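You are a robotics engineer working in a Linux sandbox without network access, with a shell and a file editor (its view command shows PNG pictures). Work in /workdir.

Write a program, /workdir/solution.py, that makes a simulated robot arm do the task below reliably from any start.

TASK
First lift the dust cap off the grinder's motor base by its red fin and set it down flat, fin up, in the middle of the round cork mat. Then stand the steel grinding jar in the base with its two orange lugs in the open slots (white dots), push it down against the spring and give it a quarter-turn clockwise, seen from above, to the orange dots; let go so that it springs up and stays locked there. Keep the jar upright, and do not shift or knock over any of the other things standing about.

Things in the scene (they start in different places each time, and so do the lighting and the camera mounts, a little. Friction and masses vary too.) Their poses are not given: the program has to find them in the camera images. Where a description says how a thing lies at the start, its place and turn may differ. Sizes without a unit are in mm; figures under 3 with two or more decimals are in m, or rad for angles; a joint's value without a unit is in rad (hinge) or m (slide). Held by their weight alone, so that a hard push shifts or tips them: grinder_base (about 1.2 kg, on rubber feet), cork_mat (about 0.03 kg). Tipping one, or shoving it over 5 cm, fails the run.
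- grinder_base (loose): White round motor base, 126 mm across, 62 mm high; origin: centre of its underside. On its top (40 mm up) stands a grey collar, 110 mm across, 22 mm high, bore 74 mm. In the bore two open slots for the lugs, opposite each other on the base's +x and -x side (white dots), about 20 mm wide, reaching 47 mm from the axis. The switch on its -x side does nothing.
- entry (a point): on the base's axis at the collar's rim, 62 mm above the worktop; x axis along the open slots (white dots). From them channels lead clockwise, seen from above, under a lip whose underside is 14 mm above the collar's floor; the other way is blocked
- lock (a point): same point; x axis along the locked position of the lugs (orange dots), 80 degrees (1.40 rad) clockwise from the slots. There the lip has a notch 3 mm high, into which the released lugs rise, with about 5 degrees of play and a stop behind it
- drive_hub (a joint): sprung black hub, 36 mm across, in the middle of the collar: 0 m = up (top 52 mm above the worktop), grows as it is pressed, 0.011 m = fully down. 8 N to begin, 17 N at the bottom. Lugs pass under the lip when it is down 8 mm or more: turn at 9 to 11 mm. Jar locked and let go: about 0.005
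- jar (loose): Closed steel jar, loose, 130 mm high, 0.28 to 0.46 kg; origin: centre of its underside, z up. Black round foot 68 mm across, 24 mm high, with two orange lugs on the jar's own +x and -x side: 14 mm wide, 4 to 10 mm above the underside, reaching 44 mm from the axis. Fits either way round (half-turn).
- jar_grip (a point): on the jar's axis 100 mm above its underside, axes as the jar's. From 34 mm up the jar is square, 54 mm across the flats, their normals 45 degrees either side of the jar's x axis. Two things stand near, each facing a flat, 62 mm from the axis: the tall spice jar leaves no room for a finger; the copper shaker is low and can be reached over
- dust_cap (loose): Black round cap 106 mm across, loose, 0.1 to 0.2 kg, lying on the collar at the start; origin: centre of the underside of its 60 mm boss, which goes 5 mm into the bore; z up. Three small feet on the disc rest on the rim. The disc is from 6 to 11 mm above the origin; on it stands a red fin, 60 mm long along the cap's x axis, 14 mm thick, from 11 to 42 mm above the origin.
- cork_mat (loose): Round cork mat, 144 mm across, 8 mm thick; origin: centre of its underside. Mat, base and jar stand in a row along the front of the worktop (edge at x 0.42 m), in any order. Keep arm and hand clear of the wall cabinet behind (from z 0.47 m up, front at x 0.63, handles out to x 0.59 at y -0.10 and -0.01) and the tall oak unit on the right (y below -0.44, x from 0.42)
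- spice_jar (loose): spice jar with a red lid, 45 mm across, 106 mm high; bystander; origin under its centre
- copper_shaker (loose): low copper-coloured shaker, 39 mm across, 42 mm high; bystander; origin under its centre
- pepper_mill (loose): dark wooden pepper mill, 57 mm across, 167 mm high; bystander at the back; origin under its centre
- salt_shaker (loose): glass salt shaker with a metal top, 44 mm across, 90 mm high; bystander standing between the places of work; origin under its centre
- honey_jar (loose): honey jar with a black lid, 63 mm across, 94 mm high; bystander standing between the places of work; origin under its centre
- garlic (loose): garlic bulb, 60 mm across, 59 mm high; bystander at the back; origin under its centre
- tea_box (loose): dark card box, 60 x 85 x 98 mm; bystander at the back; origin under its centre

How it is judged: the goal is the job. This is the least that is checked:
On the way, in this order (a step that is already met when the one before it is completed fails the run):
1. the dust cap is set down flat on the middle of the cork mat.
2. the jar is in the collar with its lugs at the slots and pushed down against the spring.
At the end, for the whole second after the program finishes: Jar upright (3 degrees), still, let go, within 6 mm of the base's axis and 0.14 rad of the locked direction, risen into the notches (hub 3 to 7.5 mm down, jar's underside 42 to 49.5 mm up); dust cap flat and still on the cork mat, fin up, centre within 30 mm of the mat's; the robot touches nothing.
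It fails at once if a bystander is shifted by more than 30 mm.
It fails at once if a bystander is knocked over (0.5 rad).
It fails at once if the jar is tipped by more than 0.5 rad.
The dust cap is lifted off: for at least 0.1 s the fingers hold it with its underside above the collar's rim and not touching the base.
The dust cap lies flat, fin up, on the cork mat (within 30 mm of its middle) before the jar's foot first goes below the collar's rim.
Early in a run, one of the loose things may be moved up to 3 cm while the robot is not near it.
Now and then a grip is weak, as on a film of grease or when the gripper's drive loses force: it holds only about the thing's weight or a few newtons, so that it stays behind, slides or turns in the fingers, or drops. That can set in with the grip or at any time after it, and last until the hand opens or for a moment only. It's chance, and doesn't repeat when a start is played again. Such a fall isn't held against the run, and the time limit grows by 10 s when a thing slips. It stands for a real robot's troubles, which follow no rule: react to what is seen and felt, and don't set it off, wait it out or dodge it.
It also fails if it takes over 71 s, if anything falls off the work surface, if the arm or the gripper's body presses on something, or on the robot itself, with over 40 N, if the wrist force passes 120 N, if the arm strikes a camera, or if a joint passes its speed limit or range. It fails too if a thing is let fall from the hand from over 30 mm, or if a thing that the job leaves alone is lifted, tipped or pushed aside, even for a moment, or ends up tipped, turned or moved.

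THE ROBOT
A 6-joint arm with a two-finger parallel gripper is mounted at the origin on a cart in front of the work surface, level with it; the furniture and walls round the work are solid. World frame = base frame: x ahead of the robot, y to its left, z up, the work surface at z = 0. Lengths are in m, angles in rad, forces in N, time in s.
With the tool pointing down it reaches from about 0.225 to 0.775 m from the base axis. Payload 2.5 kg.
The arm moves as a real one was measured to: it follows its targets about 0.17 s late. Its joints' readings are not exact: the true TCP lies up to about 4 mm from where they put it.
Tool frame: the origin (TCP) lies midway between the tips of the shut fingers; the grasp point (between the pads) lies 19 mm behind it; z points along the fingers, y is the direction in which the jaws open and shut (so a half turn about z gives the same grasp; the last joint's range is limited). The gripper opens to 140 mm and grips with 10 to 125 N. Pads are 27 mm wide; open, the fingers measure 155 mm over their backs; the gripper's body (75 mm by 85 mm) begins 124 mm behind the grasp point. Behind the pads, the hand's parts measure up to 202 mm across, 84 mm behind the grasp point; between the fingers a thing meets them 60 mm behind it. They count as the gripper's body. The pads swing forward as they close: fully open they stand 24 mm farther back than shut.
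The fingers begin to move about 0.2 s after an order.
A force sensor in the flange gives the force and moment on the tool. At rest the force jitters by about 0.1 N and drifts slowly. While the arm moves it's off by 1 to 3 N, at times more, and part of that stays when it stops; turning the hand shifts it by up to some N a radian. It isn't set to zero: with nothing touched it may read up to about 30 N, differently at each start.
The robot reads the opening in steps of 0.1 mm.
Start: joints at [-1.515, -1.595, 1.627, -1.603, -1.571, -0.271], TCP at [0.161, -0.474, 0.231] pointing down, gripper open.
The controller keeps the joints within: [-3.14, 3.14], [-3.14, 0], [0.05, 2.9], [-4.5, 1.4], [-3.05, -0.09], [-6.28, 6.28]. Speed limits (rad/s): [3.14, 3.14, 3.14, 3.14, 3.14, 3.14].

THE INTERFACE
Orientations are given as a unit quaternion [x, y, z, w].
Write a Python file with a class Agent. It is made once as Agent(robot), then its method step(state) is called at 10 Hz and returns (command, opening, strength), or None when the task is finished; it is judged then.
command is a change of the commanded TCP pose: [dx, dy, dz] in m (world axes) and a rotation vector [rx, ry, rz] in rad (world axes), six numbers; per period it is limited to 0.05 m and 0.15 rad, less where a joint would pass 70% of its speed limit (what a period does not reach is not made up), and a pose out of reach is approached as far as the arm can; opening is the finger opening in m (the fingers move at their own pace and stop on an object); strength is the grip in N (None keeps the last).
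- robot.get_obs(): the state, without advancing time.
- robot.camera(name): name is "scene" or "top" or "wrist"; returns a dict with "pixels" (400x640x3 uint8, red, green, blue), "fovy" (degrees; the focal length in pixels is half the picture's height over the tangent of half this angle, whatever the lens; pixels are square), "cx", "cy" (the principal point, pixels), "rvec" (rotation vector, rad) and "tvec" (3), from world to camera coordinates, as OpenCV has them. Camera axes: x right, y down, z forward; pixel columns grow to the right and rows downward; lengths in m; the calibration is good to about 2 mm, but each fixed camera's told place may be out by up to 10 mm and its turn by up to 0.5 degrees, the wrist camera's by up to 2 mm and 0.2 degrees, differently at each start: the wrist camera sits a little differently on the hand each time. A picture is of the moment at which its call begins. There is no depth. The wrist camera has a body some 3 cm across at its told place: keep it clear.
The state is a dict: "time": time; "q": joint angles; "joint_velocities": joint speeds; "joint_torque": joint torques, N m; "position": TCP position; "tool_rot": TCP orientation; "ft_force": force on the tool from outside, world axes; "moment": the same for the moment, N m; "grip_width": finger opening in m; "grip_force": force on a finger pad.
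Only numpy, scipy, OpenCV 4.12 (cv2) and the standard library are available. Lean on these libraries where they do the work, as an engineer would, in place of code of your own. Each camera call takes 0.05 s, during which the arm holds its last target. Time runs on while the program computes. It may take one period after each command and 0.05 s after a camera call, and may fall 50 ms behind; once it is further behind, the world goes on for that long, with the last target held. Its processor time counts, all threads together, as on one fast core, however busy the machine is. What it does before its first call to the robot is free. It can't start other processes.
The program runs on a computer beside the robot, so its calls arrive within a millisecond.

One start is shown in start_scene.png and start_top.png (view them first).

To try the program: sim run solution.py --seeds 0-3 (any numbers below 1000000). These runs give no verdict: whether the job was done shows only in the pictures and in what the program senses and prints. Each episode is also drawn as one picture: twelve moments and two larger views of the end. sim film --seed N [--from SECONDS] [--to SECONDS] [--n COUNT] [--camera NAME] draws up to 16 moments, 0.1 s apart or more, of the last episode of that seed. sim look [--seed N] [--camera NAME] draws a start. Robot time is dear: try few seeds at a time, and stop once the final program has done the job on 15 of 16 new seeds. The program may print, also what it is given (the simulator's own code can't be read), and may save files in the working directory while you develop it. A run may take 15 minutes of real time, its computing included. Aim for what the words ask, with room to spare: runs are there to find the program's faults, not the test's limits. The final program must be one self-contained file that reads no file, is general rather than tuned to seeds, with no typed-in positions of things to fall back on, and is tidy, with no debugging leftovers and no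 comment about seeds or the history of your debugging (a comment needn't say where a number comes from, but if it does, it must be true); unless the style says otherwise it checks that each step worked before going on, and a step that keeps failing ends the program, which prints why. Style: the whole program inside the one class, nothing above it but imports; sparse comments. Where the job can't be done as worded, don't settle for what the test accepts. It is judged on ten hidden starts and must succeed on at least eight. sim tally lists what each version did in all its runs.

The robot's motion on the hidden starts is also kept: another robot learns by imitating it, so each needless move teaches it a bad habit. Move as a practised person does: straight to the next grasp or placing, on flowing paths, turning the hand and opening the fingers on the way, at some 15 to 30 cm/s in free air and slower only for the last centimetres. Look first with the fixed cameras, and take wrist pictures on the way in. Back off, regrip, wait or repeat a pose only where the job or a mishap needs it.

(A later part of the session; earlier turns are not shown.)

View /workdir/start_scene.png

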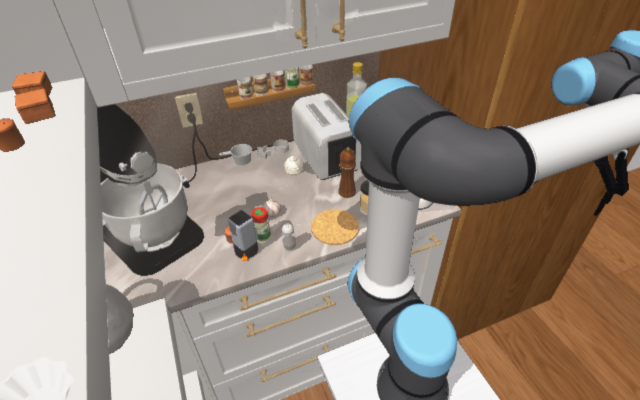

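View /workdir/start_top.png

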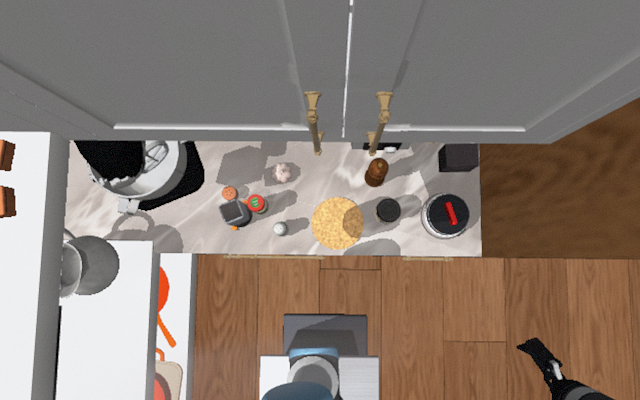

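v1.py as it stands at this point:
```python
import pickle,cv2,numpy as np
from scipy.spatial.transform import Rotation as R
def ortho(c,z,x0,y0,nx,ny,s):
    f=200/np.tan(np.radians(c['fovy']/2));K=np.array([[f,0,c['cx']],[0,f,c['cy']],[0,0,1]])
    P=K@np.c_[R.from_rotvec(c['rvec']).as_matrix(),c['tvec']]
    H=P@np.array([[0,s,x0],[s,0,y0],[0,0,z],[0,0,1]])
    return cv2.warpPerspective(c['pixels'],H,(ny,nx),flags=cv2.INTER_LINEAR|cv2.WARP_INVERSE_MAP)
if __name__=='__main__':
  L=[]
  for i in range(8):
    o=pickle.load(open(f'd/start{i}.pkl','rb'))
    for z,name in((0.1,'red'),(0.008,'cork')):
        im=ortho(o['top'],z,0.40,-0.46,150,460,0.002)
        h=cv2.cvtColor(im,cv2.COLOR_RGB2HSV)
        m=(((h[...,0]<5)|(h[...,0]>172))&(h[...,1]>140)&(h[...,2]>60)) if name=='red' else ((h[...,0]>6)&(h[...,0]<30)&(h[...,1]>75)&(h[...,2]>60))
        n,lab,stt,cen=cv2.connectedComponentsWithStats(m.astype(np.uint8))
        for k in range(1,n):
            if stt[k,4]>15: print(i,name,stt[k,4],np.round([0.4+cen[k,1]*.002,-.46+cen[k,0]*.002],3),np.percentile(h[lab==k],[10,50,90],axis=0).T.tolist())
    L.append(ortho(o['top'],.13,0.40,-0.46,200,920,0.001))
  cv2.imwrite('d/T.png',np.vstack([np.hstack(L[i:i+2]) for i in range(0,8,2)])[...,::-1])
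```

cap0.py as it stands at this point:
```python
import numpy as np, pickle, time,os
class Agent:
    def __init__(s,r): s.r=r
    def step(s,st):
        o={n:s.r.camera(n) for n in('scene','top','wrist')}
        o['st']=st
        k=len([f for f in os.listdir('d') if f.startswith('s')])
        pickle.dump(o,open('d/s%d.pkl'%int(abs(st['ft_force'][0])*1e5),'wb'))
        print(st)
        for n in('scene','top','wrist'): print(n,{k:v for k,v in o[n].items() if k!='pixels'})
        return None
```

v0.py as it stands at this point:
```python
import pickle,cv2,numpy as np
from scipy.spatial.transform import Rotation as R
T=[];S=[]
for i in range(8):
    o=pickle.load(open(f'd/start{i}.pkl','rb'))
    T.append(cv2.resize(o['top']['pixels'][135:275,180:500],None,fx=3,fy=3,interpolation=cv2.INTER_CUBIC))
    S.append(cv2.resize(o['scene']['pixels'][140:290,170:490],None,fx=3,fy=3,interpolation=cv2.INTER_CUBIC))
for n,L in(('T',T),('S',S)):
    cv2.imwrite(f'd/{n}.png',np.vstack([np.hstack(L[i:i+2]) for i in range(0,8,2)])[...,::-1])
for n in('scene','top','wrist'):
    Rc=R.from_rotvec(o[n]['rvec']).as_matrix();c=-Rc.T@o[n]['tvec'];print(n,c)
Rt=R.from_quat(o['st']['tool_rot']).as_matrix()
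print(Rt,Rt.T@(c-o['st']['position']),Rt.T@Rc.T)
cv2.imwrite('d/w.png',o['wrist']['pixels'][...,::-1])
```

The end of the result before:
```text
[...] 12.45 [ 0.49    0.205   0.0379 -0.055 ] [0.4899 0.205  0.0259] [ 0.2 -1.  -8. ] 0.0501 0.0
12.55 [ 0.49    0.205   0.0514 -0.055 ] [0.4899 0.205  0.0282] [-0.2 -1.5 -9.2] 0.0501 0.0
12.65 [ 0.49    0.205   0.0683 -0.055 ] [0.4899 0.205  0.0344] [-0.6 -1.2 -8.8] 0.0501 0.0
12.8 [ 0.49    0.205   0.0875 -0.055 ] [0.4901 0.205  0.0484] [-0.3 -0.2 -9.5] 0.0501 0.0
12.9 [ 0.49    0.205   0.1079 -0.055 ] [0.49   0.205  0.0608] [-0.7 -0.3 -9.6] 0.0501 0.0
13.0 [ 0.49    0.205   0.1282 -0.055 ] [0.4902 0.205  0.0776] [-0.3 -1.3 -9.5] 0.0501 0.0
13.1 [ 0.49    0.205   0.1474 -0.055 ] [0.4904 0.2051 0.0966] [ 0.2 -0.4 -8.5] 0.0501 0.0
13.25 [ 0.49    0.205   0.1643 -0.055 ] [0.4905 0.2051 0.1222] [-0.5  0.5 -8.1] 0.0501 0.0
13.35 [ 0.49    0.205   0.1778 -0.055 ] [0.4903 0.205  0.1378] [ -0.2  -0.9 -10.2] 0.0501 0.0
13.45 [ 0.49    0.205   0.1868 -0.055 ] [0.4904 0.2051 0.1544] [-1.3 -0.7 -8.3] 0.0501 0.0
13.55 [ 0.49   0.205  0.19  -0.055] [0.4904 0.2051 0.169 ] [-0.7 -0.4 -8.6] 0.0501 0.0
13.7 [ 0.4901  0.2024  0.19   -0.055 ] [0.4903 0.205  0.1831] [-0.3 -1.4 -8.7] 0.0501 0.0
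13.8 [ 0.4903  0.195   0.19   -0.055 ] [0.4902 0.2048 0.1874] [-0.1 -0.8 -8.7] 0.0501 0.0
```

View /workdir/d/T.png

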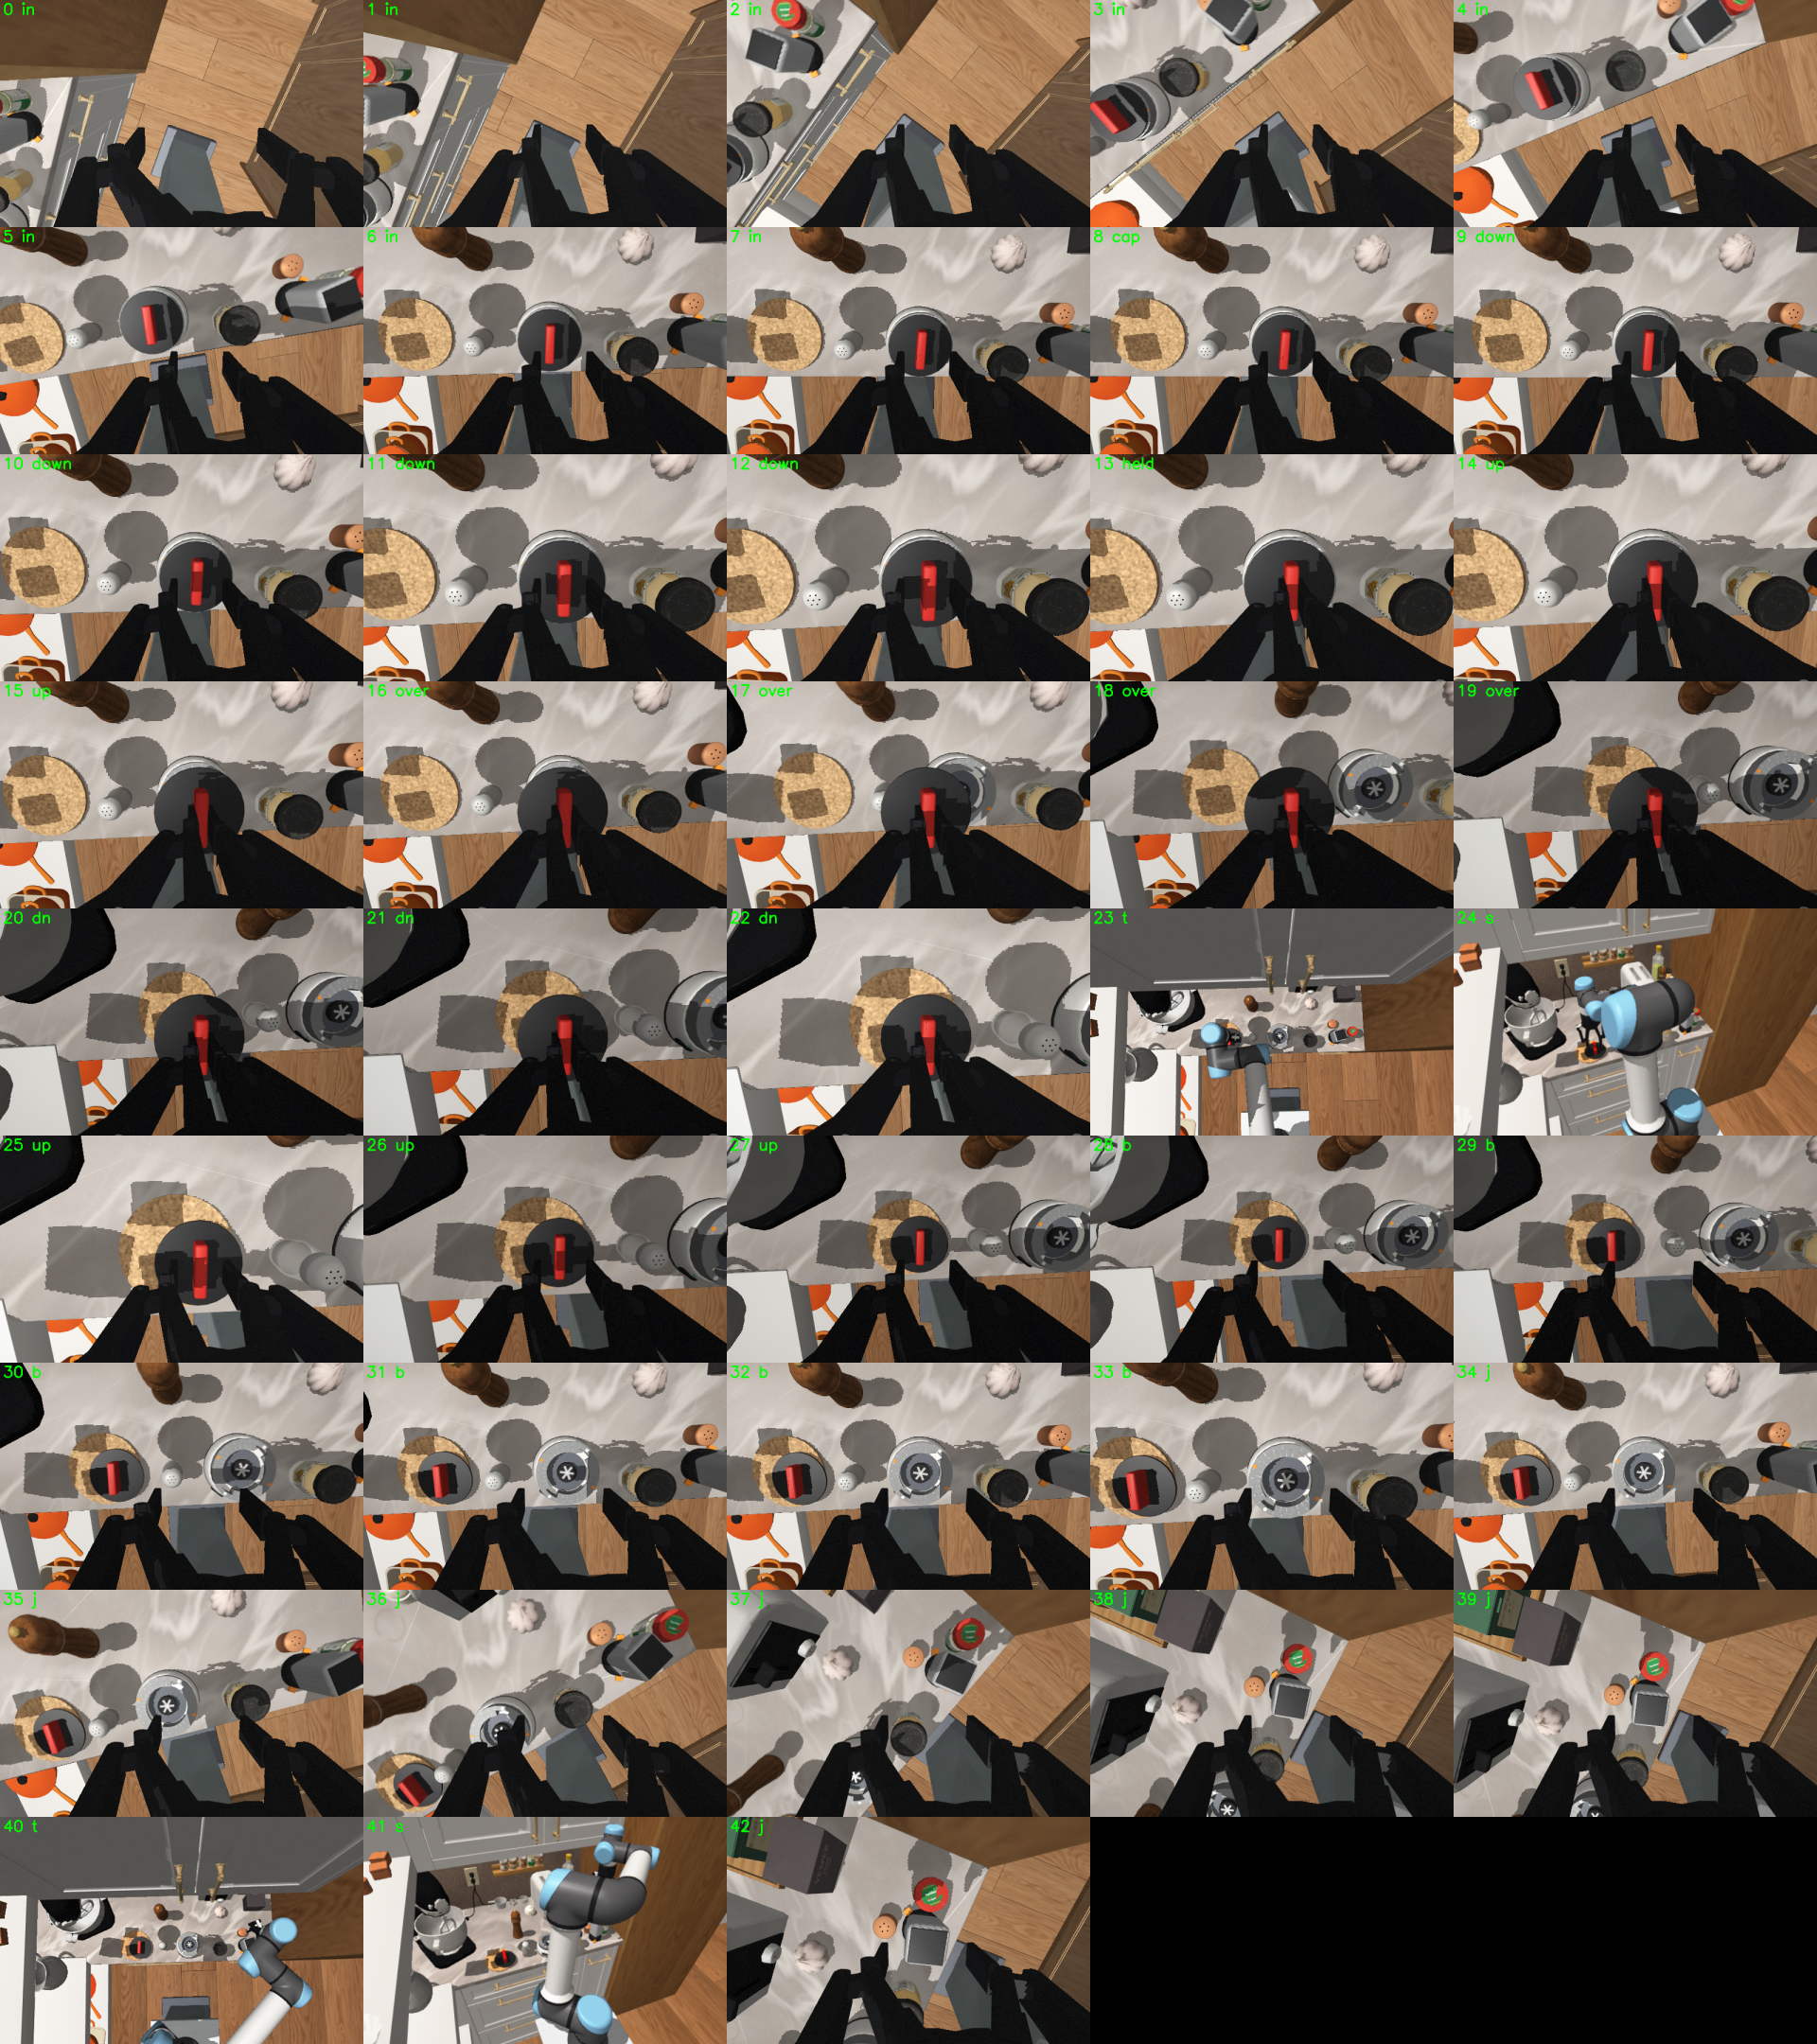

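```bash
cd /workdir; cat > v3.py <<'E'
import pickle,cv2,numpy as np
from v1 import ortho
log,pics=pickle.load(open('d/ex1.pkl','rb'))
L=[ortho(pics[i][1],.062,.498-.07,-.0277-.07,466,466,.0003) for i in(18,19,29,30,31,33,34,23)]
L+=[ortho(pics[i][1],.13,.495-.07,-.295-.07,466,466,.0003) for i in(36,37,39,42)]
L+=[ortho(pics[i][1],.099,.498-.07,-.0277-.07,466,466,.0003) for i in(4,5,8,11)]
cv2.imwrite('d/T.png',np.vstack([np.hstack(L[i:i+4]) for i in range(0,len(L),4)])[...,::-1])
E
python3 v3.py
```

View /workdir/d/T.png

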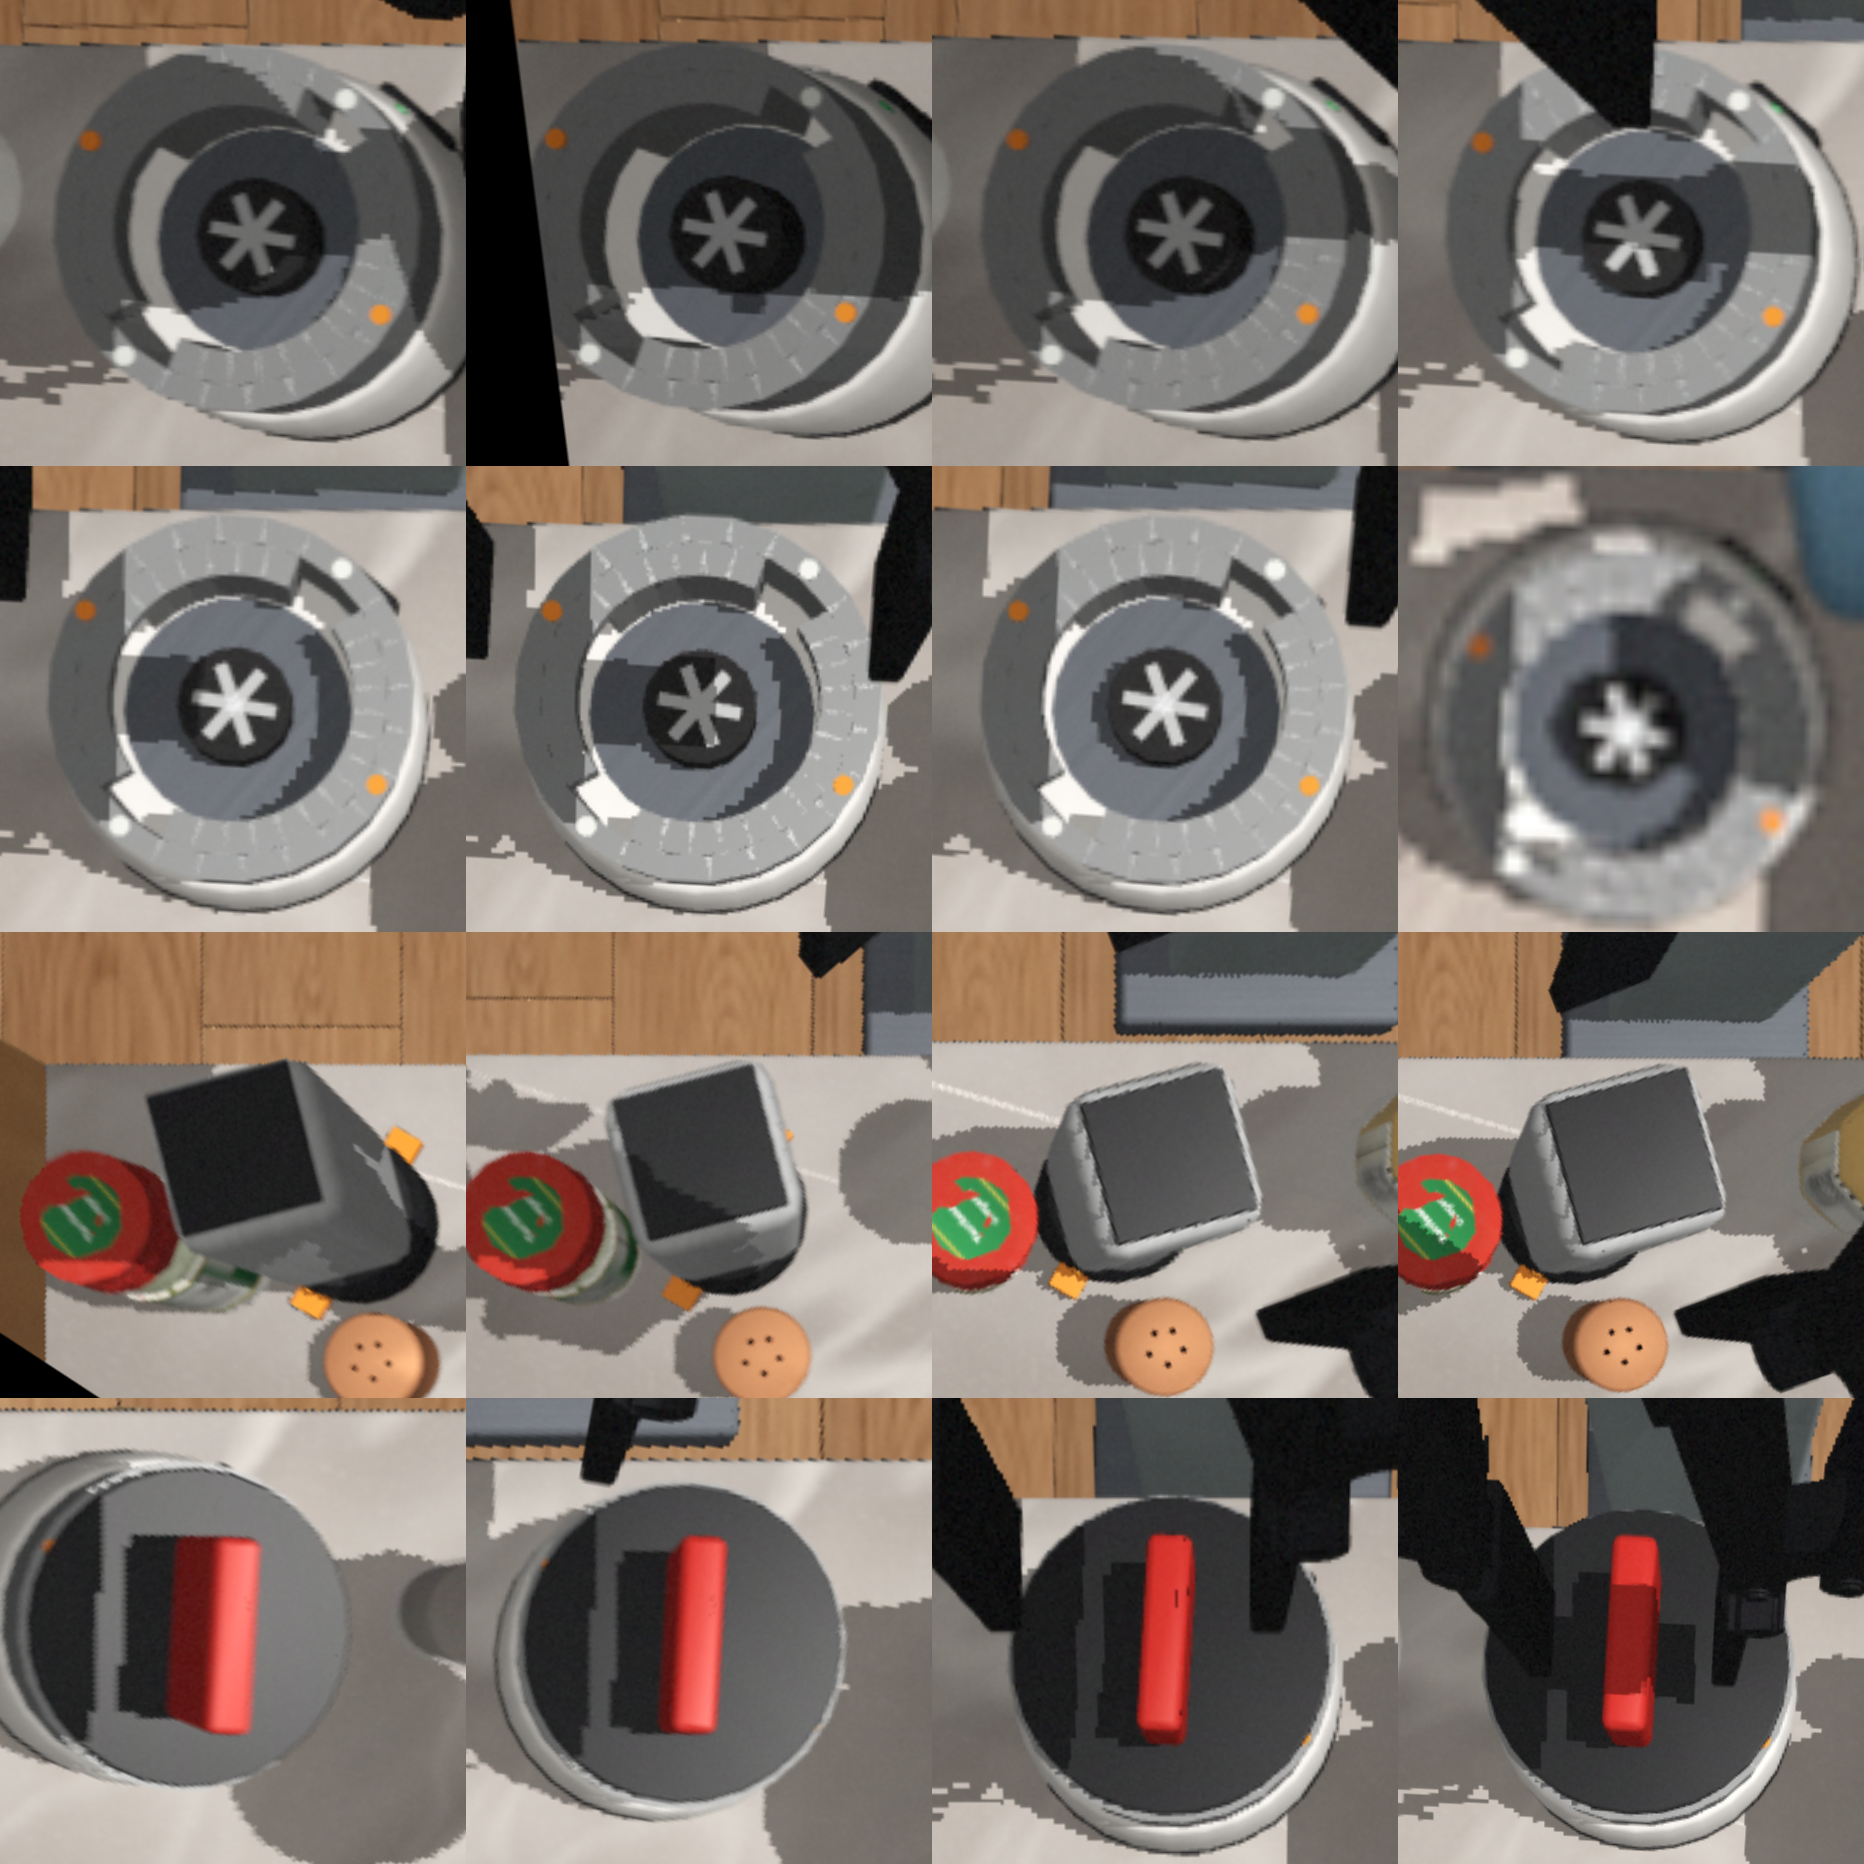

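```bash
cd /workdir; cat > cap0.py <<'E'
import pickle
class Agent:
    def __init__(s,r): s.r=r
    def step(s,st):
        k=int(abs(st['ft_force'][0])*1e7)
        pickle.dump({'top':s.r.camera('top'),'st':st},open('d/s%d.pkl'%k,'wb'))
        print('KEY',k)
E
sim run cap0.py --seeds 8-39 | awk '/^seed .*ran/{s=$2+0} /KEY/{system("mv d/s"$2".pkl d/start"s".pkl")}'
cat > vis.py <<'E'
from types import SimpleNamespace

import cv2
import numpy as np
from scipy.optimize import least_squares
from scipy.spatial.transform import Rotation


class Agent:
    # ---- geometry

    @staticmethod
    def wrap(angle, period=2 * np.pi):
        return (angle + period / 2) % period - period / 2

    @staticmethod
    def heading(angle):
        return np.array([np.cos(angle), np.sin(angle)])

    @staticmethod
    def turned(points, angle):
        c, s = np.cos(angle), np.sin(angle)
        return np.asarray(points) @ np.array([[c, s, 0], [-s, c, 0], [0, 0, 1]])

    # ---- pictures

    def view(self, shot):
        image = shot["pixels"]
        f = image.shape[0] / 2 / np.tan(np.radians(shot["fovy"]) / 2)
        lens = np.array([[f, 0, shot["cx"]], [0, f, shot["cy"]], [0, 0, 1]])
        turn = Rotation.from_rotvec(shot["rvec"]).as_matrix()
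        return SimpleNamespace(image=image, matrix=lens @ np.c_[turn, shot["tvec"]],
                               hsv=cv2.cvtColor(image, cv2.COLOR_RGB2HSV))

    @staticmethod
    def project(view, points):
        h = points @ view.matrix[:, :3].T + view.matrix[:, 3]
        return h[..., :2] / h[..., 2:]

    @staticmethod
    def on_plane(view, pixels, z):
        m = view.matrix
        back = np.linalg.inv(np.c_[m[:, :2], m[:, 2] * z + m[:, 3]])
        return cv2.perspectiveTransform(np.reshape(pixels, (-1, 1, 2)).astype(float), back)[:, 0]

    def rectify(self, view, image, centre, reach, cell, angle=0.0):
        """The image as seen on a level plane, and the map from its (column, row, 1) to the world."""
        n = np.round(np.broadcast_to(reach, 2) / cell).astype(int)
        axes = self.turned(np.eye(3)[:2] * cell, angle)
        grid = np.c_[axes.T, centre[:3] - n @ axes]
        flat = cv2.warpPerspective(image, view.matrix @ np.vstack([grid, [0, 0, 1]]), tuple(2 * n + 1),
                                   flags=cv2.INTER_LINEAR | cv2.WARP_INVERSE_MAP)
        return flat, grid

    @staticmethod
    def outlines(mask, least):
        rows, columns = mask.shape
        found = cv2.findContours(mask, cv2.RETR_EXTERNAL, cv2.CHAIN_APPROX_NONE)[0]
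        hulls = [cv2.convexHull(c)[:, 0] for c in found if cv2.contourArea(c) >= least]
        return [h for h in hulls if h.min() > 0 and (h.max(0) < [columns - 1, rows - 1]).all()]

    @staticmethod
    def red(view):
        return cv2.inRange(view.hsv, (0, 110, 50), (4, 255, 255)) | cv2.inRange(view.hsv, (173, 110, 50), (180, 255, 255))

    def footprint(self, view, outline, z):
        centre, sides, angle = cv2.minAreaRect(np.float32(self.on_plane(view, outline, z) * 1000))
        return np.array(centre) / 1000, max(sides) / 1000, min(sides) / 1000, np.radians(angle + 90 * (sides[0] < sides[1]))

    def find_cap(self, view, near, reach, trust=3000):
        """Fits the outline of the fin; trust (pixels per metre) ties the height to the expected one."""
        fin = np.array([[x * (0.03 - b), y * (0.007 - b), z] for x in (-1, 1) for y in (-1, 1)
                        for z, b in ((0.012, 0.0004), (0.04, 0.0004), (0.042, 0.002))])
        rays = self.heading(np.arange(24) * np.pi / 12)
        best, least = None, 1.3
        for outline in self.outlines(self.red(view), 30):
            centre, length, _, angle = self.footprint(view, outline, near[2] + 0.035)
            if (abs(centre - near[:2]) > reach).any() or not 0.04 < length < 0.11:
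                continue
            seen = (outline @ rays).max(0) + 0.2

            def misfit(p):
                model = self.project(view, self.turned(fin, p[3]) + p[:3])
                return np.r_[(model @ rays).max(0) - seen, trust * (p[2] - near[2])]

            fit = least_squares(misfit, [*centre, near[2], angle], x_scale=[1, 1, 1, 30], method="lm", max_nfev=60)
            error = np.sqrt(np.mean(fit.fun ** 2))
            self.dbg=error
            if error < least:
                best, least = fit.x, error
        self.err=least
        return best

    def find_spice(self, view, near, reach):
        for outline in self.outlines(self.red(view), 30):
            centre, length, width, _ = self.footprint(view, outline, 0.1)
            if (abs(centre - near[:2]) < reach).all() and 0.036 < width and length < min(0.065, 1.35 * width):
                return centre
        return None

    def find_mat(self, view, near, reach):
        cell = 0.002
        cork = cv2.inRange(view.hsv, (9, 70, 50), (32, 175, 255))
        flat, grid = self.rectify(view, cork, np.r_[near[:2], 0.008], np.add(reach, 0.08), cell)
        radius = np.hypot(*np.mgrid[-40:41, -40:41]) * cell
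        inner, outer = abs(radius - 0.069) < 0.003, abs(radius - 0.075) < 0.003
        score = cv2.matchTemplate(np.float32(flat / 255), np.float32(inner / inner.sum() - outer / outer.sum()), cv2.TM_CCORR)
        _, share, _, (u, v) = cv2.minMaxLoc(score)
        self.err=share
        return grid @ [u + 40, v + 40, 1] if share > 0.45 else None

    def find_mill(self, view, near, reach, mat):
        brown = cv2.inRange(view.hsv, (6, 90, 20), (20, 255, 210))
        flat, grid = self.rectify(view, brown, np.r_[near[:2], 0.09], reach, 0.002)
        flat = cv2.morphologyEx(flat, cv2.MORPH_OPEN, cv2.getStructuringElement(cv2.MORPH_ELLIPSE, (7, 7)))
        _, _, stats, centres = cv2.connectedComponentsWithStats(np.uint8(flat > 127))
        spots = [(grid @ [*c, 1])[:2] for c, s in zip(centres, stats) if 400 < s[4] < 1100 and 18 < min(s[2:4]) and max(s[2:4]) < 50]
        return [p for p in spots if np.linalg.norm(p - mat[:2]) > 0.08]

    @staticmethod
    def shade(view):
        return cv2.log(np.float32(view.hsv[..., 2]) + 12)

    def search_jar(self, view, near, reach, gap=2):
        """Looks for the dark square on the jar's top: four edges that all brighten outwards."""
        half = 15
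        shade, cell = self.shade(view), 0.022 / half
        across = np.zeros(2 * gap + 1)
        across[[0, -1]] = -1, 1
        along = np.ones(23) / 23
        top = np.r_[near[:2], near[2] + 0.13]
        best, most = None, 0.0
        for angle in np.arange(15) * np.pi / 30:
            flat, grid = self.rectify(view, shade, top, reach + 0.03, cell, angle)
            edges = []
            for axis, kernels in ((1, (across, np.ones(1))), (0, (np.ones(1), across))):
                slope = cv2.sepFilter2D(flat, -1, *kernels)
                for side in (-1, 1):
                    edge = cv2.blur(np.clip(side * slope, -0.4, 0.4), (1, 25) if axis else (25, 1))
                    edges.append(np.roll(edge, -side * half, axis))
            score = (np.mean(edges, 0) + np.min(edges, 0))[20:-20, 20:-20]
            _, value, _, (u, v) = cv2.minMaxLoc(score)
            if value > most:
                best, most = np.r_[(grid @ [u + 20, v + 20, 1])[:2], near[2], angle], value
        self.err=most
        return best

    def fit_jar(self, view, pose, trust=3000):
        """Refines a jar pose on the edges of the dark square."""
        shade = np.float32(view.hsv[..., 2])
        out = np.repeat([self.turned([1, 0, 0], k * np.pi / 2) for k in range(4)], 14, 0)
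        side = self.turned(out, np.pi / 2)
        rim = 0.022 * out + np.tile(np.linspace(-0.018, 0.018, 14), 4)[:, None] * side + [0, 0, 0.13]
        height, rows = pose[2], np.arange(len(rim))

        def pixels(p, points):
            return self.project(view, self.turned(points, p[3]) + p[:3])

        for span in (5, 2.5):
            at = pixels(pose, rim)
            normal = (pixels(pose, rim + 0.001 * side) - at)[:, ::-1] * [-1, 1]
            normal /= np.linalg.norm(normal, axis=1, keepdims=True)
            steps = np.arange(-span - 1.5, span + 1.6, 0.5)
            line = cv2.remap(shade, np.float32(at[:, None] + steps[:, None] * normal[:, None]), None, cv2.INTER_LINEAR)
            rise = line[:, 4:] - line[:, :-4]
            contrast = rise / (line[:, 4:] + line[:, :-4] + 24)
            k = contrast[:, 1:-1].argmax(1) + 1
            a, b, c = (contrast[rows, k + i] for i in (-1, 0, 1))
            shift = steps[k + 2] + 0.5 * np.clip((c - a) / (2 * np.maximum(2 * b - a - c, 1e-6)), -1, 1)
            seen, clear = at + shift[:, None] * normal, b > 0.05
            fit = least_squares(lambda p: np.r_[((pixels(p, rim) - seen) * normal).sum(1) * clear, trust * (p[2] - height)],
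                                pose, x_scale=[1, 1, 1, 30], loss="cauchy", f_scale=0.5, max_nfev=12)
            pose = fit.x
        good = (clear & (abs(fit.fun[:-1]) < 0.8)).reshape(4, -1).mean(1)
        self.err=good
        return pose if good.mean() > 0.55 and np.sort(good)[1] > 0.4 else None

    def find_dots(self, view, near):
        """The orange dots on the collar's rim, as world points."""
        orange = cv2.inRange(view.hsv, (8, 105, 70), (26, 255, 255))
        flat, grid = self.rectify(view, orange, np.r_[near[:2], 0.0625], 0.075, 0.0005)
        _, _, stats, centres = cv2.connectedComponentsWithStats(np.uint8(flat > 127))
        return [(grid @ [*c, 1])[:2] for c, s in zip(centres, stats) if 70 < s[4] < 170 and 9 <= min(s[2:4]) and max(s[2:4]) <= 16]
E
cat > t1.py <<'E'
import pickle,cv2,numpy as np,time
from vis import Agent
from v1 import ortho
cv2.setNumThreads(1)
np.set_printoptions(precision=4,suppress=True,linewidth=200)
A=Agent();L=[]
for i in range(40):
    o=pickle.load(open(f'd/start{i}.pkl','rb'));t=time.time();v=A.view(o['top'])
    n=np.array([.53,-.02,.057]);r=np.array([.13,.42])
    cap=A.find_cap(v,n,r);e1=A.err;mat=A.find_mat(v,n,r);e2=A.err;sp=A.find_spice(v,n,r);jar=A.search_jar(v,np.r_[sp,0],.095);e3=A.err
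    mill=A.find_mill(v,[.62,-.02],[.13,.4],mat)
    print(i,cap,round(e1,2),mat[:2],round(e2,2),jar[[0,1,3]],round(e3,2),np.linalg.norm(sp-jar[:2]).round(3),A.wrap(np.arctan2(*(sp-jar[:2])[::-1])-jar[3],np.pi/2).round(2),mill,round(time.time()-t,3))
log,pics=pickle.load(open('d/ex1.pkl','rb'))
for i,(t,c,st) in enumerate(pics):
    v=A.view(c);t0=time.time()
    cap=A.find_cap(v,np.array([.5,0,.03]),.4,10);e=A.err
    mat=A.find_mat(v,[.49,.21],.05);e2=A.err
    d=A.find_dots(v,[.498,-.028])
    j=A.search_jar(v,np.array([.49,-.29,0]),.04);e3=A.err
    if j is not None: j=A.fit_jar(v,j,10)
    print(i,t,cap,round(e,2),mat,round(e2,2),(np.mean(d,0),np.linalg.norm(d[0]-d[1]).round(4).item()) if len(d)==2 else len(d),j,round(e3,2),A.err,round(time.time()-t0,3))
E
python3 t1.py
```

```text
0 [ 0.5381 -0.1385  0.057   0.8759] 0.19 [ 0.536 -0.338] 0.84 [0.561  0.2126 1.0472] 0.8 0.062 0.05 [array([0.6186, 0.1152])] 0.034
1 [ 0.5042 -0.295   0.057   2.4929] 0.24 [ 0.486 -0.03 ] 0.77 [0.5051 0.2615 0.6283] 0.8 0.062 0.05 [array([ 0.6298, -0.1871])] 0.024
2 [ 0.5086 -0.029   0.057   3.059 ] 0.23 [0.5   0.222] 0.69 [ 0.498  -0.297   0.2094] 0.8 0.063 0.07 [array([0.6598, 0.0982])] 0.02
3 [ 0.5427 -0.2622  0.057   2.3185] 0.38 [ 0.488 -0.05 ] 0.7 [0.555  0.24   0.6283] 0.79 0.063 0.02 [array([0.6056, 0.0924])] 0.021
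4 [ 0.4924 -0.0409  0.057   0.129 ] 0.27 [0.518 0.254] 0.8 [ 0.4958 -0.3072  1.3614] 0.8 0.063 0.0 [array([0.6069, 0.1427])] 0.02
5 [0.5062 0.2361 0.057  2.2537] 0.3 [ 0.484 -0.286] 0.69 [ 0.5694 -0.0581  0.1047] 0.77 0.063 -0.02 [array([ 0.6439, -0.2117])] 0.022
6 [0.5205 0.1484 0.057  2.5022] 0.65 [ 0.504 -0.324] 0.82 [0.4923 0.0132 0.9425] 0.77 0.062 0.05 [array([ 0.657, -0.199])] 0.022
7 [ 0.4957 -0.0268  0.057   1.2132] 0.35 [ 0.51  -0.306] 0.84 [0.5393 0.2959 1.1519] 0.79 0.063 0.0 [array([0.6527, 0.0819])] 0.022
8 [ 0.4865 -0.3114  0.057   2.5989] 0.31 [0.494 0.238] 0.77 [ 0.4665 -0.0478  0.733 ] 0.8 0.062 -0.02 [array([ 0.6381, -0.1865])] 0.02
9 [ 0.5136 -0.0207  0.057   0.9425] 0.4 [ 0.496 -0.302] 0.7 [0.5183 0.2213 0.1047] 0.8 0.062 0.02 [array([ 0.6523, -0.1808])] 0.021
10 [ 0.4976 -0.0492  0.057   0.0456] 0.29 [ 0.494 -0.282] 0.82 [0.5566 0.2085 0.6283] 0.8 0.06 -0.0 [array([0.6314, 0.0556])] 0.02
11 [ 0.5198 -0.2934  0.057   2.7943] 0.33 [0.476 0.224] 0.7 [0.5372 0.0269 0.6283] 0.8 0.062 0.02 [array([0.6351, 0.0779])] 0.021
12 [ 0.4947 -0.042   0.057   2.4619] 0.27 [ 0.506 -0.284] 0.82 [0.4968 0.3134 0.8378] 0.8 0.062 0.02 [array([0.6069, 0.1453])] 0.02
13 [ 0.4956 -0.0188  0.057   2.3557] 0.37 [ 0.516 -0.282] 0.83 [0.5405 0.2329 1.3614] 0.8 0.063 0.07 [array([ 0.6498, -0.1093])] 0.025
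14 [ 0.497  -0.2941  0.057   0.5653] 0.31 [ 0.5   -0.028] 0.83 [0.4953 0.2516 0.    ] 0.8 0.063 -0.05 [array([ 0.6224, -0.2038])] 0.019
15 [ 0.5531 -0.3414  0.057   2.7557] 0.58 [0.534 0.246] 0.84 [ 0.553  -0.0595  1.1519] 0.68 0.063 -0.05 [array([0.659 , 0.0952])] 0.022
16 [ 0.4952 -0.0646  0.057   0.804 ] 0.36 [ 0.48  -0.302] 0.7 [0.4841 0.2408 1.1519] 0.8 0.062 -0.02 [array([0.6067, 0.1408])] 0.02
17 [ 0.5081 -0.3044  0.057   0.2637] 0.44 [0.496 0.218] 0.81 [ 0.4838 -0.138   0.8378] 0.74 0.063 0.05 [array([0.6202, 0.1373])] 0.022
18 [ 0.5118 -0.2928  0.057   0.4549] 0.37 [0.498 0.24 ] 0.81 [ 0.5097 -0.0468  1.0472] 0.8 0.062 0.05 [array([ 0.6148, -0.1645])] 0.02
19 [ 0.5004 -0.2789  0.057   3.1257] 0.41 [ 0.5  -0.02] 0.75 [0.5012 0.2514 0.6283] 0.8 0.06 0.05 [array([ 0.6515, -0.1865])] 0.026
20 [ 0.5008 -0.3206  0.057   1.2112] 0.42 [0.488 0.214] 0.73 [ 0.5391 -0.0888  0.9425] 0.8 0.062 0.02 [array([ 0.6315, -0.222 ])] 0.019
21 [0.514  0.2412 0.057  2.1399] 0.59 [ 0.54 -0.32] 0.8 [ 0.4946 -0.0808  1.3614] 0.79 0.063 0.0 [array([ 0.6334, -0.1665])] 0.024
22 [0.4928 0.2124 0.057  0.4026] 0.27 [ 0.482 -0.306] 0.7 [ 0.5232 -0.0365  0.6283] 0.8 0.062 -0.02 [array([ 0.6233, -0.2065])] 0.021
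23 [ 0.5029 -0.0323  0.057   2.7565] 0.28 [0.506 0.224] 0.8 [ 0.4947 -0.3016  0.3142] 0.8 0.063 0.05 [array([ 0.6198, -0.1657])] 0.022
24 [ 0.4912 -0.025   0.057   1.8091] 0.29 [0.484 0.234] 0.75 [ 0.5476 -0.3073  0.733 ] 0.8 0.06 0.1 [array([ 0.6033, -0.1777])] 0.02
25 [ 0.478  -0.0533  0.057   0.6095] 0.42 [ 0.482 -0.316] 0.71 [0.5524 0.2619 0.9425] 0.8 0.062 0.02 [array([0.6483, 0.1136])] 0.022
26 [ 0.4867 -0.3104  0.057   3.0972] 0.47 [ 0.494 -0.032] 0.83 [0.4736 0.2417 0.4189] 0.77 0.062 -0.0 [array([ 0.625 , -0.1905])] 0.02
27 [ 0.5434 -0.0325  0.057   3.0287] 0.25 [0.506 0.214] 0.82 [ 0.5415 -0.3192  0.3142] 0.8 0.063 0.02 [array([0.6421, 0.1044])] 0.022
28 [ 0.4978 -0.284   0.057   0.2746] 0.25 [ 0.484 -0.034] 0.68 [0.4751 0.211  0.    ] 0.8 0.063 0.05 [array([ 0.6435, -0.1833])] 0.021
29 [ 0.4852 -0.0564  0.057   0.2991] 0.25 [0.48  0.224] 0.71 [ 0.4893 -0.2507  1.0472] 0.8 0.062 0.02 [array([0.6232, 0.151 ])] 0.022
30 [0.4811 0.216  0.057  2.675 ] 0.32 [ 0.488 -0.304] 0.79 [0.5122 0.0671 1.4661] 0.8 0.062 -0.02 [array([ 0.6094, -0.238 ])] 0.02
31 [ 0.514  -0.0535  0.057   2.301 ] 0.44 [ 0.55  -0.326] 0.81 [0.4977 0.2769 1.3614] 0.8 0.062 -0.02 [array([0.6443, 0.1132])] 0.022
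32 [ 0.5256 -0.3043  0.057   2.938 ] 0.26 [0.49  0.246] 0.75 [ 0.4979 -0.037   0.733 ] 0.8 0.062 0.02 [array([0.6489, 0.1598])] 0.02
33 [ 0.5543 -0.061   0.057   0.4752] 0.23 [ 0.488 -0.304] 0.76 [0.4936 0.1224 0.5236] 0.8 0.062 0.02 [array([ 0.6522, -0.212 ])] 0.022
34 [ 0.4941 -0.2987  0.057   1.2368] 0.49 [0.48  0.228] 0.69 [0.4818 0.0423 0.9425] 0.76 0.062 -0.02 [array([0.6546, 0.0732])] 0.021
35 [ 0.4921  0.2271  0.057  -0.014 ] 0.84 [ 0.504 -0.29 ] 0.82 [0.5366 0.0243 0.9425] 0.78 0.065 0.02 [array([0.6263, 0.089 ])] 0.024
36 [0.4844 0.2191 0.057  0.1659] 0.3 [ 0.496 -0.044] 0.82 [ 0.5323 -0.3229  1.3614] 0.8 0.062 -0.05 [array([0.6492, 0.1545])] 0.02
37 [ 0.5005 -0.0396  0.057   2.1522] 0.23 [0.508 0.234] 0.82 [ 0.4939 -0.3201  1.1519] 0.8 0.063 0.09 [array([ 0.6178, -0.2309])] 0.021
38 [ 0.504  -0.2721  0.057   3.0069] 0.44 [0.504 0.224] 0.81 [0.5365 0.0064 0.5236] 0.8 0.063 -0.0 [array([0.6559, 0.1086])] 0.02
39 [0.4996 0.2236 0.057  0.1975] 0.23 [ 0.502 -0.034] 0.84 [ 0.5218 -0.3205  0.6283] 0.8 0.062 0.02 [array([ 0.6046, -0.1722])] 0.021
0 in None 1.3 None 0.0 0 None 0.1 [0.     0.5    0.0714 0.    ] 0.02
1 in None 1.3 None 0.0 0 None 0.19 [0.1429 0.1429 0.0714 0.1429] 0.018
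2 in None 1.3 None 0.02 1 [ 0.4956 -0.2936 -0.0043  0.2583] 0.8 [1.     1.     0.8571 0.4286] 0.021
3 in None 1.3 None 0.05 0 None 0.26 [0.0714 0.2857 0.2857 0.2857] 0.017
4 in [ 0.5002 -0.0244  0.0505  3.091 ] 0.32 None 0.31 0 [ 0.4919 -0.2981 -0.0108  0.2649] 0.54 [0.7857 1.     1.     0.8571] 0.017
5 in [ 0.4979 -0.0263  0.0495  3.0827] 0.33 [0.506 0.23  0.008] 0.66 0 [ 0.4907 -0.2948 -0.0019  0.2607] 0.8 [0. 1. 1. 1.] 0.018
6 in [ 0.4961 -0.028   0.0484  3.0815] 0.28 [0.504 0.23  0.008] 0.84 0 None 0.1 [0. 1. 0. 0.] 0.019
7 in [ 0.4958 -0.0286  0.0496  3.0781] 0.42 [0.504 0.23  0.008] 0.85 0 None 0.11 [0.0714 0.6429 0.     0.    ] 0.024
8 cap [ 0.4957 -0.0287  0.0491  3.078 ] 0.46 [0.504 0.23  0.008] 0.85 0 None 0.11 [0.     0.6429 0.     0.    ] 0.02
9 down [ 0.4957 -0.0288  0.0488  3.08  ] 0.31 [0.504 0.23  0.008] 0.85 0 None 0.11 [0.0714 0.5714 0.     0.    ] 0.019
10 down [ 0.4958 -0.0288  0.0502  3.0817] 0.23 [0.506 0.23  0.008] 0.83 0 None 0.08 [0.0714 0.1429 0.     0.    ] 0.018
11 down [ 0.4959 -0.0289  0.051   3.0781] 0.54 [0.506 0.228 0.008] 0.59 0 None 0.0 0.0 0.01
12 down [ 0.4959 -0.029   0.0516  3.076 ] 0.44 [0.506 0.228 0.008] 0.56 0 None 0.0 0.0 0.009
13 held None 1.3 [0.506 0.228 0.008] 0.55 0 None 0.0 0.0 0.009
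14 up None 1.3 [0.504 0.228 0.008] 0.57 0 None 0.0 0.0 0.01
15 up None 1.3 [0.504 0.23  0.008] 0.85 1 None 0.07 [0.0714 0.1429 0.     0.    ] 0.017
16 over None 1.3 [0.504 0.23  0.008] 0.85 0 None 0.1 [0. 1. 0. 0.] 0.017
17 over None 1.3 [0.504 0.232 0.008] 0.88 1 None 0.0 0.0 0.009
18 over None 1.3 [0.504 0.232 0.008] 0.72 (array([ 0.4964, -0.0269]), 0.1012) None 0.0 0.0 0.009
19 over None 1.3 [0.502 0.232 0.008] 0.54 (array([ 0.4956, -0.0271]), 0.1011) None 0.0 0.0 0.01
20 dn None 1.3 [0.502 0.23  0.008] 0.51 1 None 0.0 0.0 0.01
21 dn None 1.3 [0.502 0.23  0.008] 0.54 1 None 0.0 0.0 0.011
22 dn None 1.3 [0.502 0.23  0.008] 0.55 0 None 0.0 0.0 0.011
23 t None 1.3 None 0.22 (array([ 0.5081, -0.03  ]), 0.1018) [ 0.5033 -0.3102 -0.0555  0.2639] 0.8 [1. 1. 1. 1.] 0.018
24 s [ 0.5188  0.2101 -0.0317  3.0466] 0.34 [0.494 0.24  0.008] 0.5 0 None 0.22 [0.0714 1.     0.     0.    ] 0.019
25 up [0.4886 0.2046 0.0027 3.0785] 0.49 [0.502 0.23  0.008] 0.52 0 None 0.0 0.0 0.01
26 up [0.4885 0.205  0.0011 3.0831] 0.37 [0.502 0.23  0.008] 0.6 1 None 0.0 0.0 0.01
27 up [0.4885 0.2052 0.     3.0758] 0.41 [0.502 0.23  0.008] 0.62 1 None 0.0 0.0 0.01
28 b [ 0.4883  0.2052 -0.0026  3.0811] 0.26 [0.502 0.23  0.008] 0.63 (array([ 0.4956, -0.0277]), 0.1012) None 0.0 0.0 0.011
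29 b [ 0.488   0.2066 -0.0111  3.1116] 0.83 [0.502 0.23  0.008] 0.62 (array([ 0.496 , -0.0283]), 0.1013) None 0.0 0.0 0.011
30 b [ 0.4897  0.2081 -0.0009  3.081 ] 0.34 [0.504 0.23  0.008] 0.69 (array([ 0.4968, -0.0288]), 0.1017) None 0.0 0.0 0.01
31 b [ 0.4902  0.2101 -0.0011  3.0773] 0.3 [0.504 0.23  0.008] 0.66 (array([ 0.4974, -0.0285]), 0.1016) None 0.1 [0. 1. 0. 0.] 0.017
32 b [ 0.49    0.212  -0.0026  3.0756] 0.4 [0.504 0.23  0.008] 0.65 (array([ 0.4976, -0.028 ]), 0.102) None 0.1 [0. 1. 0. 0.] 0.02
33 b [0.4906 0.2102 0.0013 3.0753] 0.43 [0.504 0.23  0.008] 0.63 (array([ 0.4976, -0.0283]), 0.1016) None 0.05 [0.0714 0.1429 0.     0.    ] 0.018
34 j [ 0.4907  0.2114 -0.0018  3.08  ] 0.3 [0.506 0.23  0.008] 0.64 (array([ 0.4977, -0.0283]), 0.1018) None 0.12 [0.0714 0.8571 0.     0.    ] 0.017
35 j [0.4919 0.2113 0.0008 3.0697] 0.39 [0.506 0.23  0.008] 0.65 (array([ 0.4982, -0.0282]), 0.1018) [ 0.488  -0.2965 -0.0028  0.2484] 0.3 [1.     1.     0.8571 0.3571] 0.018
36 j [0.4934 0.2138 0.0001 3.0687] 0.57 [0.508 0.23  0.008] 0.6 (array([ 0.4993, -0.0279]), 0.1017) [ 0.4886 -0.2967 -0.0046  0.2572] 0.8 [1. 1. 1. 1.] 0.018
37 j None 1.3 None 0.05 0 [ 0.4903 -0.2951 -0.0041  0.2556] 0.8 [1. 1. 1. 1.] 0.016
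38 j None 1.3 None 0.0 0 [ 0.4921 -0.2944  0.0001  0.2566] 0.8 [1. 1. 1. 1.] 0.017
39 j None 1.3 None 0.0 0 [ 0.4925 -0.2944  0.0011  0.2599] 0.79 [1. 1. 1. 1.] 0.016
40 t [ 0.5052  0.2117 -0.0198  3.0513] 0.2 [0.516 0.232 0.008] 0.61 (array([ 0.5081, -0.0298]), 0.1013) None 0.36 [1.     1.     0.0714 0.2857] 0.017
41 s [ 0.5188  0.2101 -0.0317  3.0466] 0.34 [0.496 0.24  0.008] 0.5 0 None 0.29 [0.2143 0.7857 0.0714 0.1429] 0.019
42 j None 1.3 None 0.0 0 [ 0.4924 -0.2945  0.0008  0.2582] 0.76 [1. 1. 1. 1.] 0.016
```

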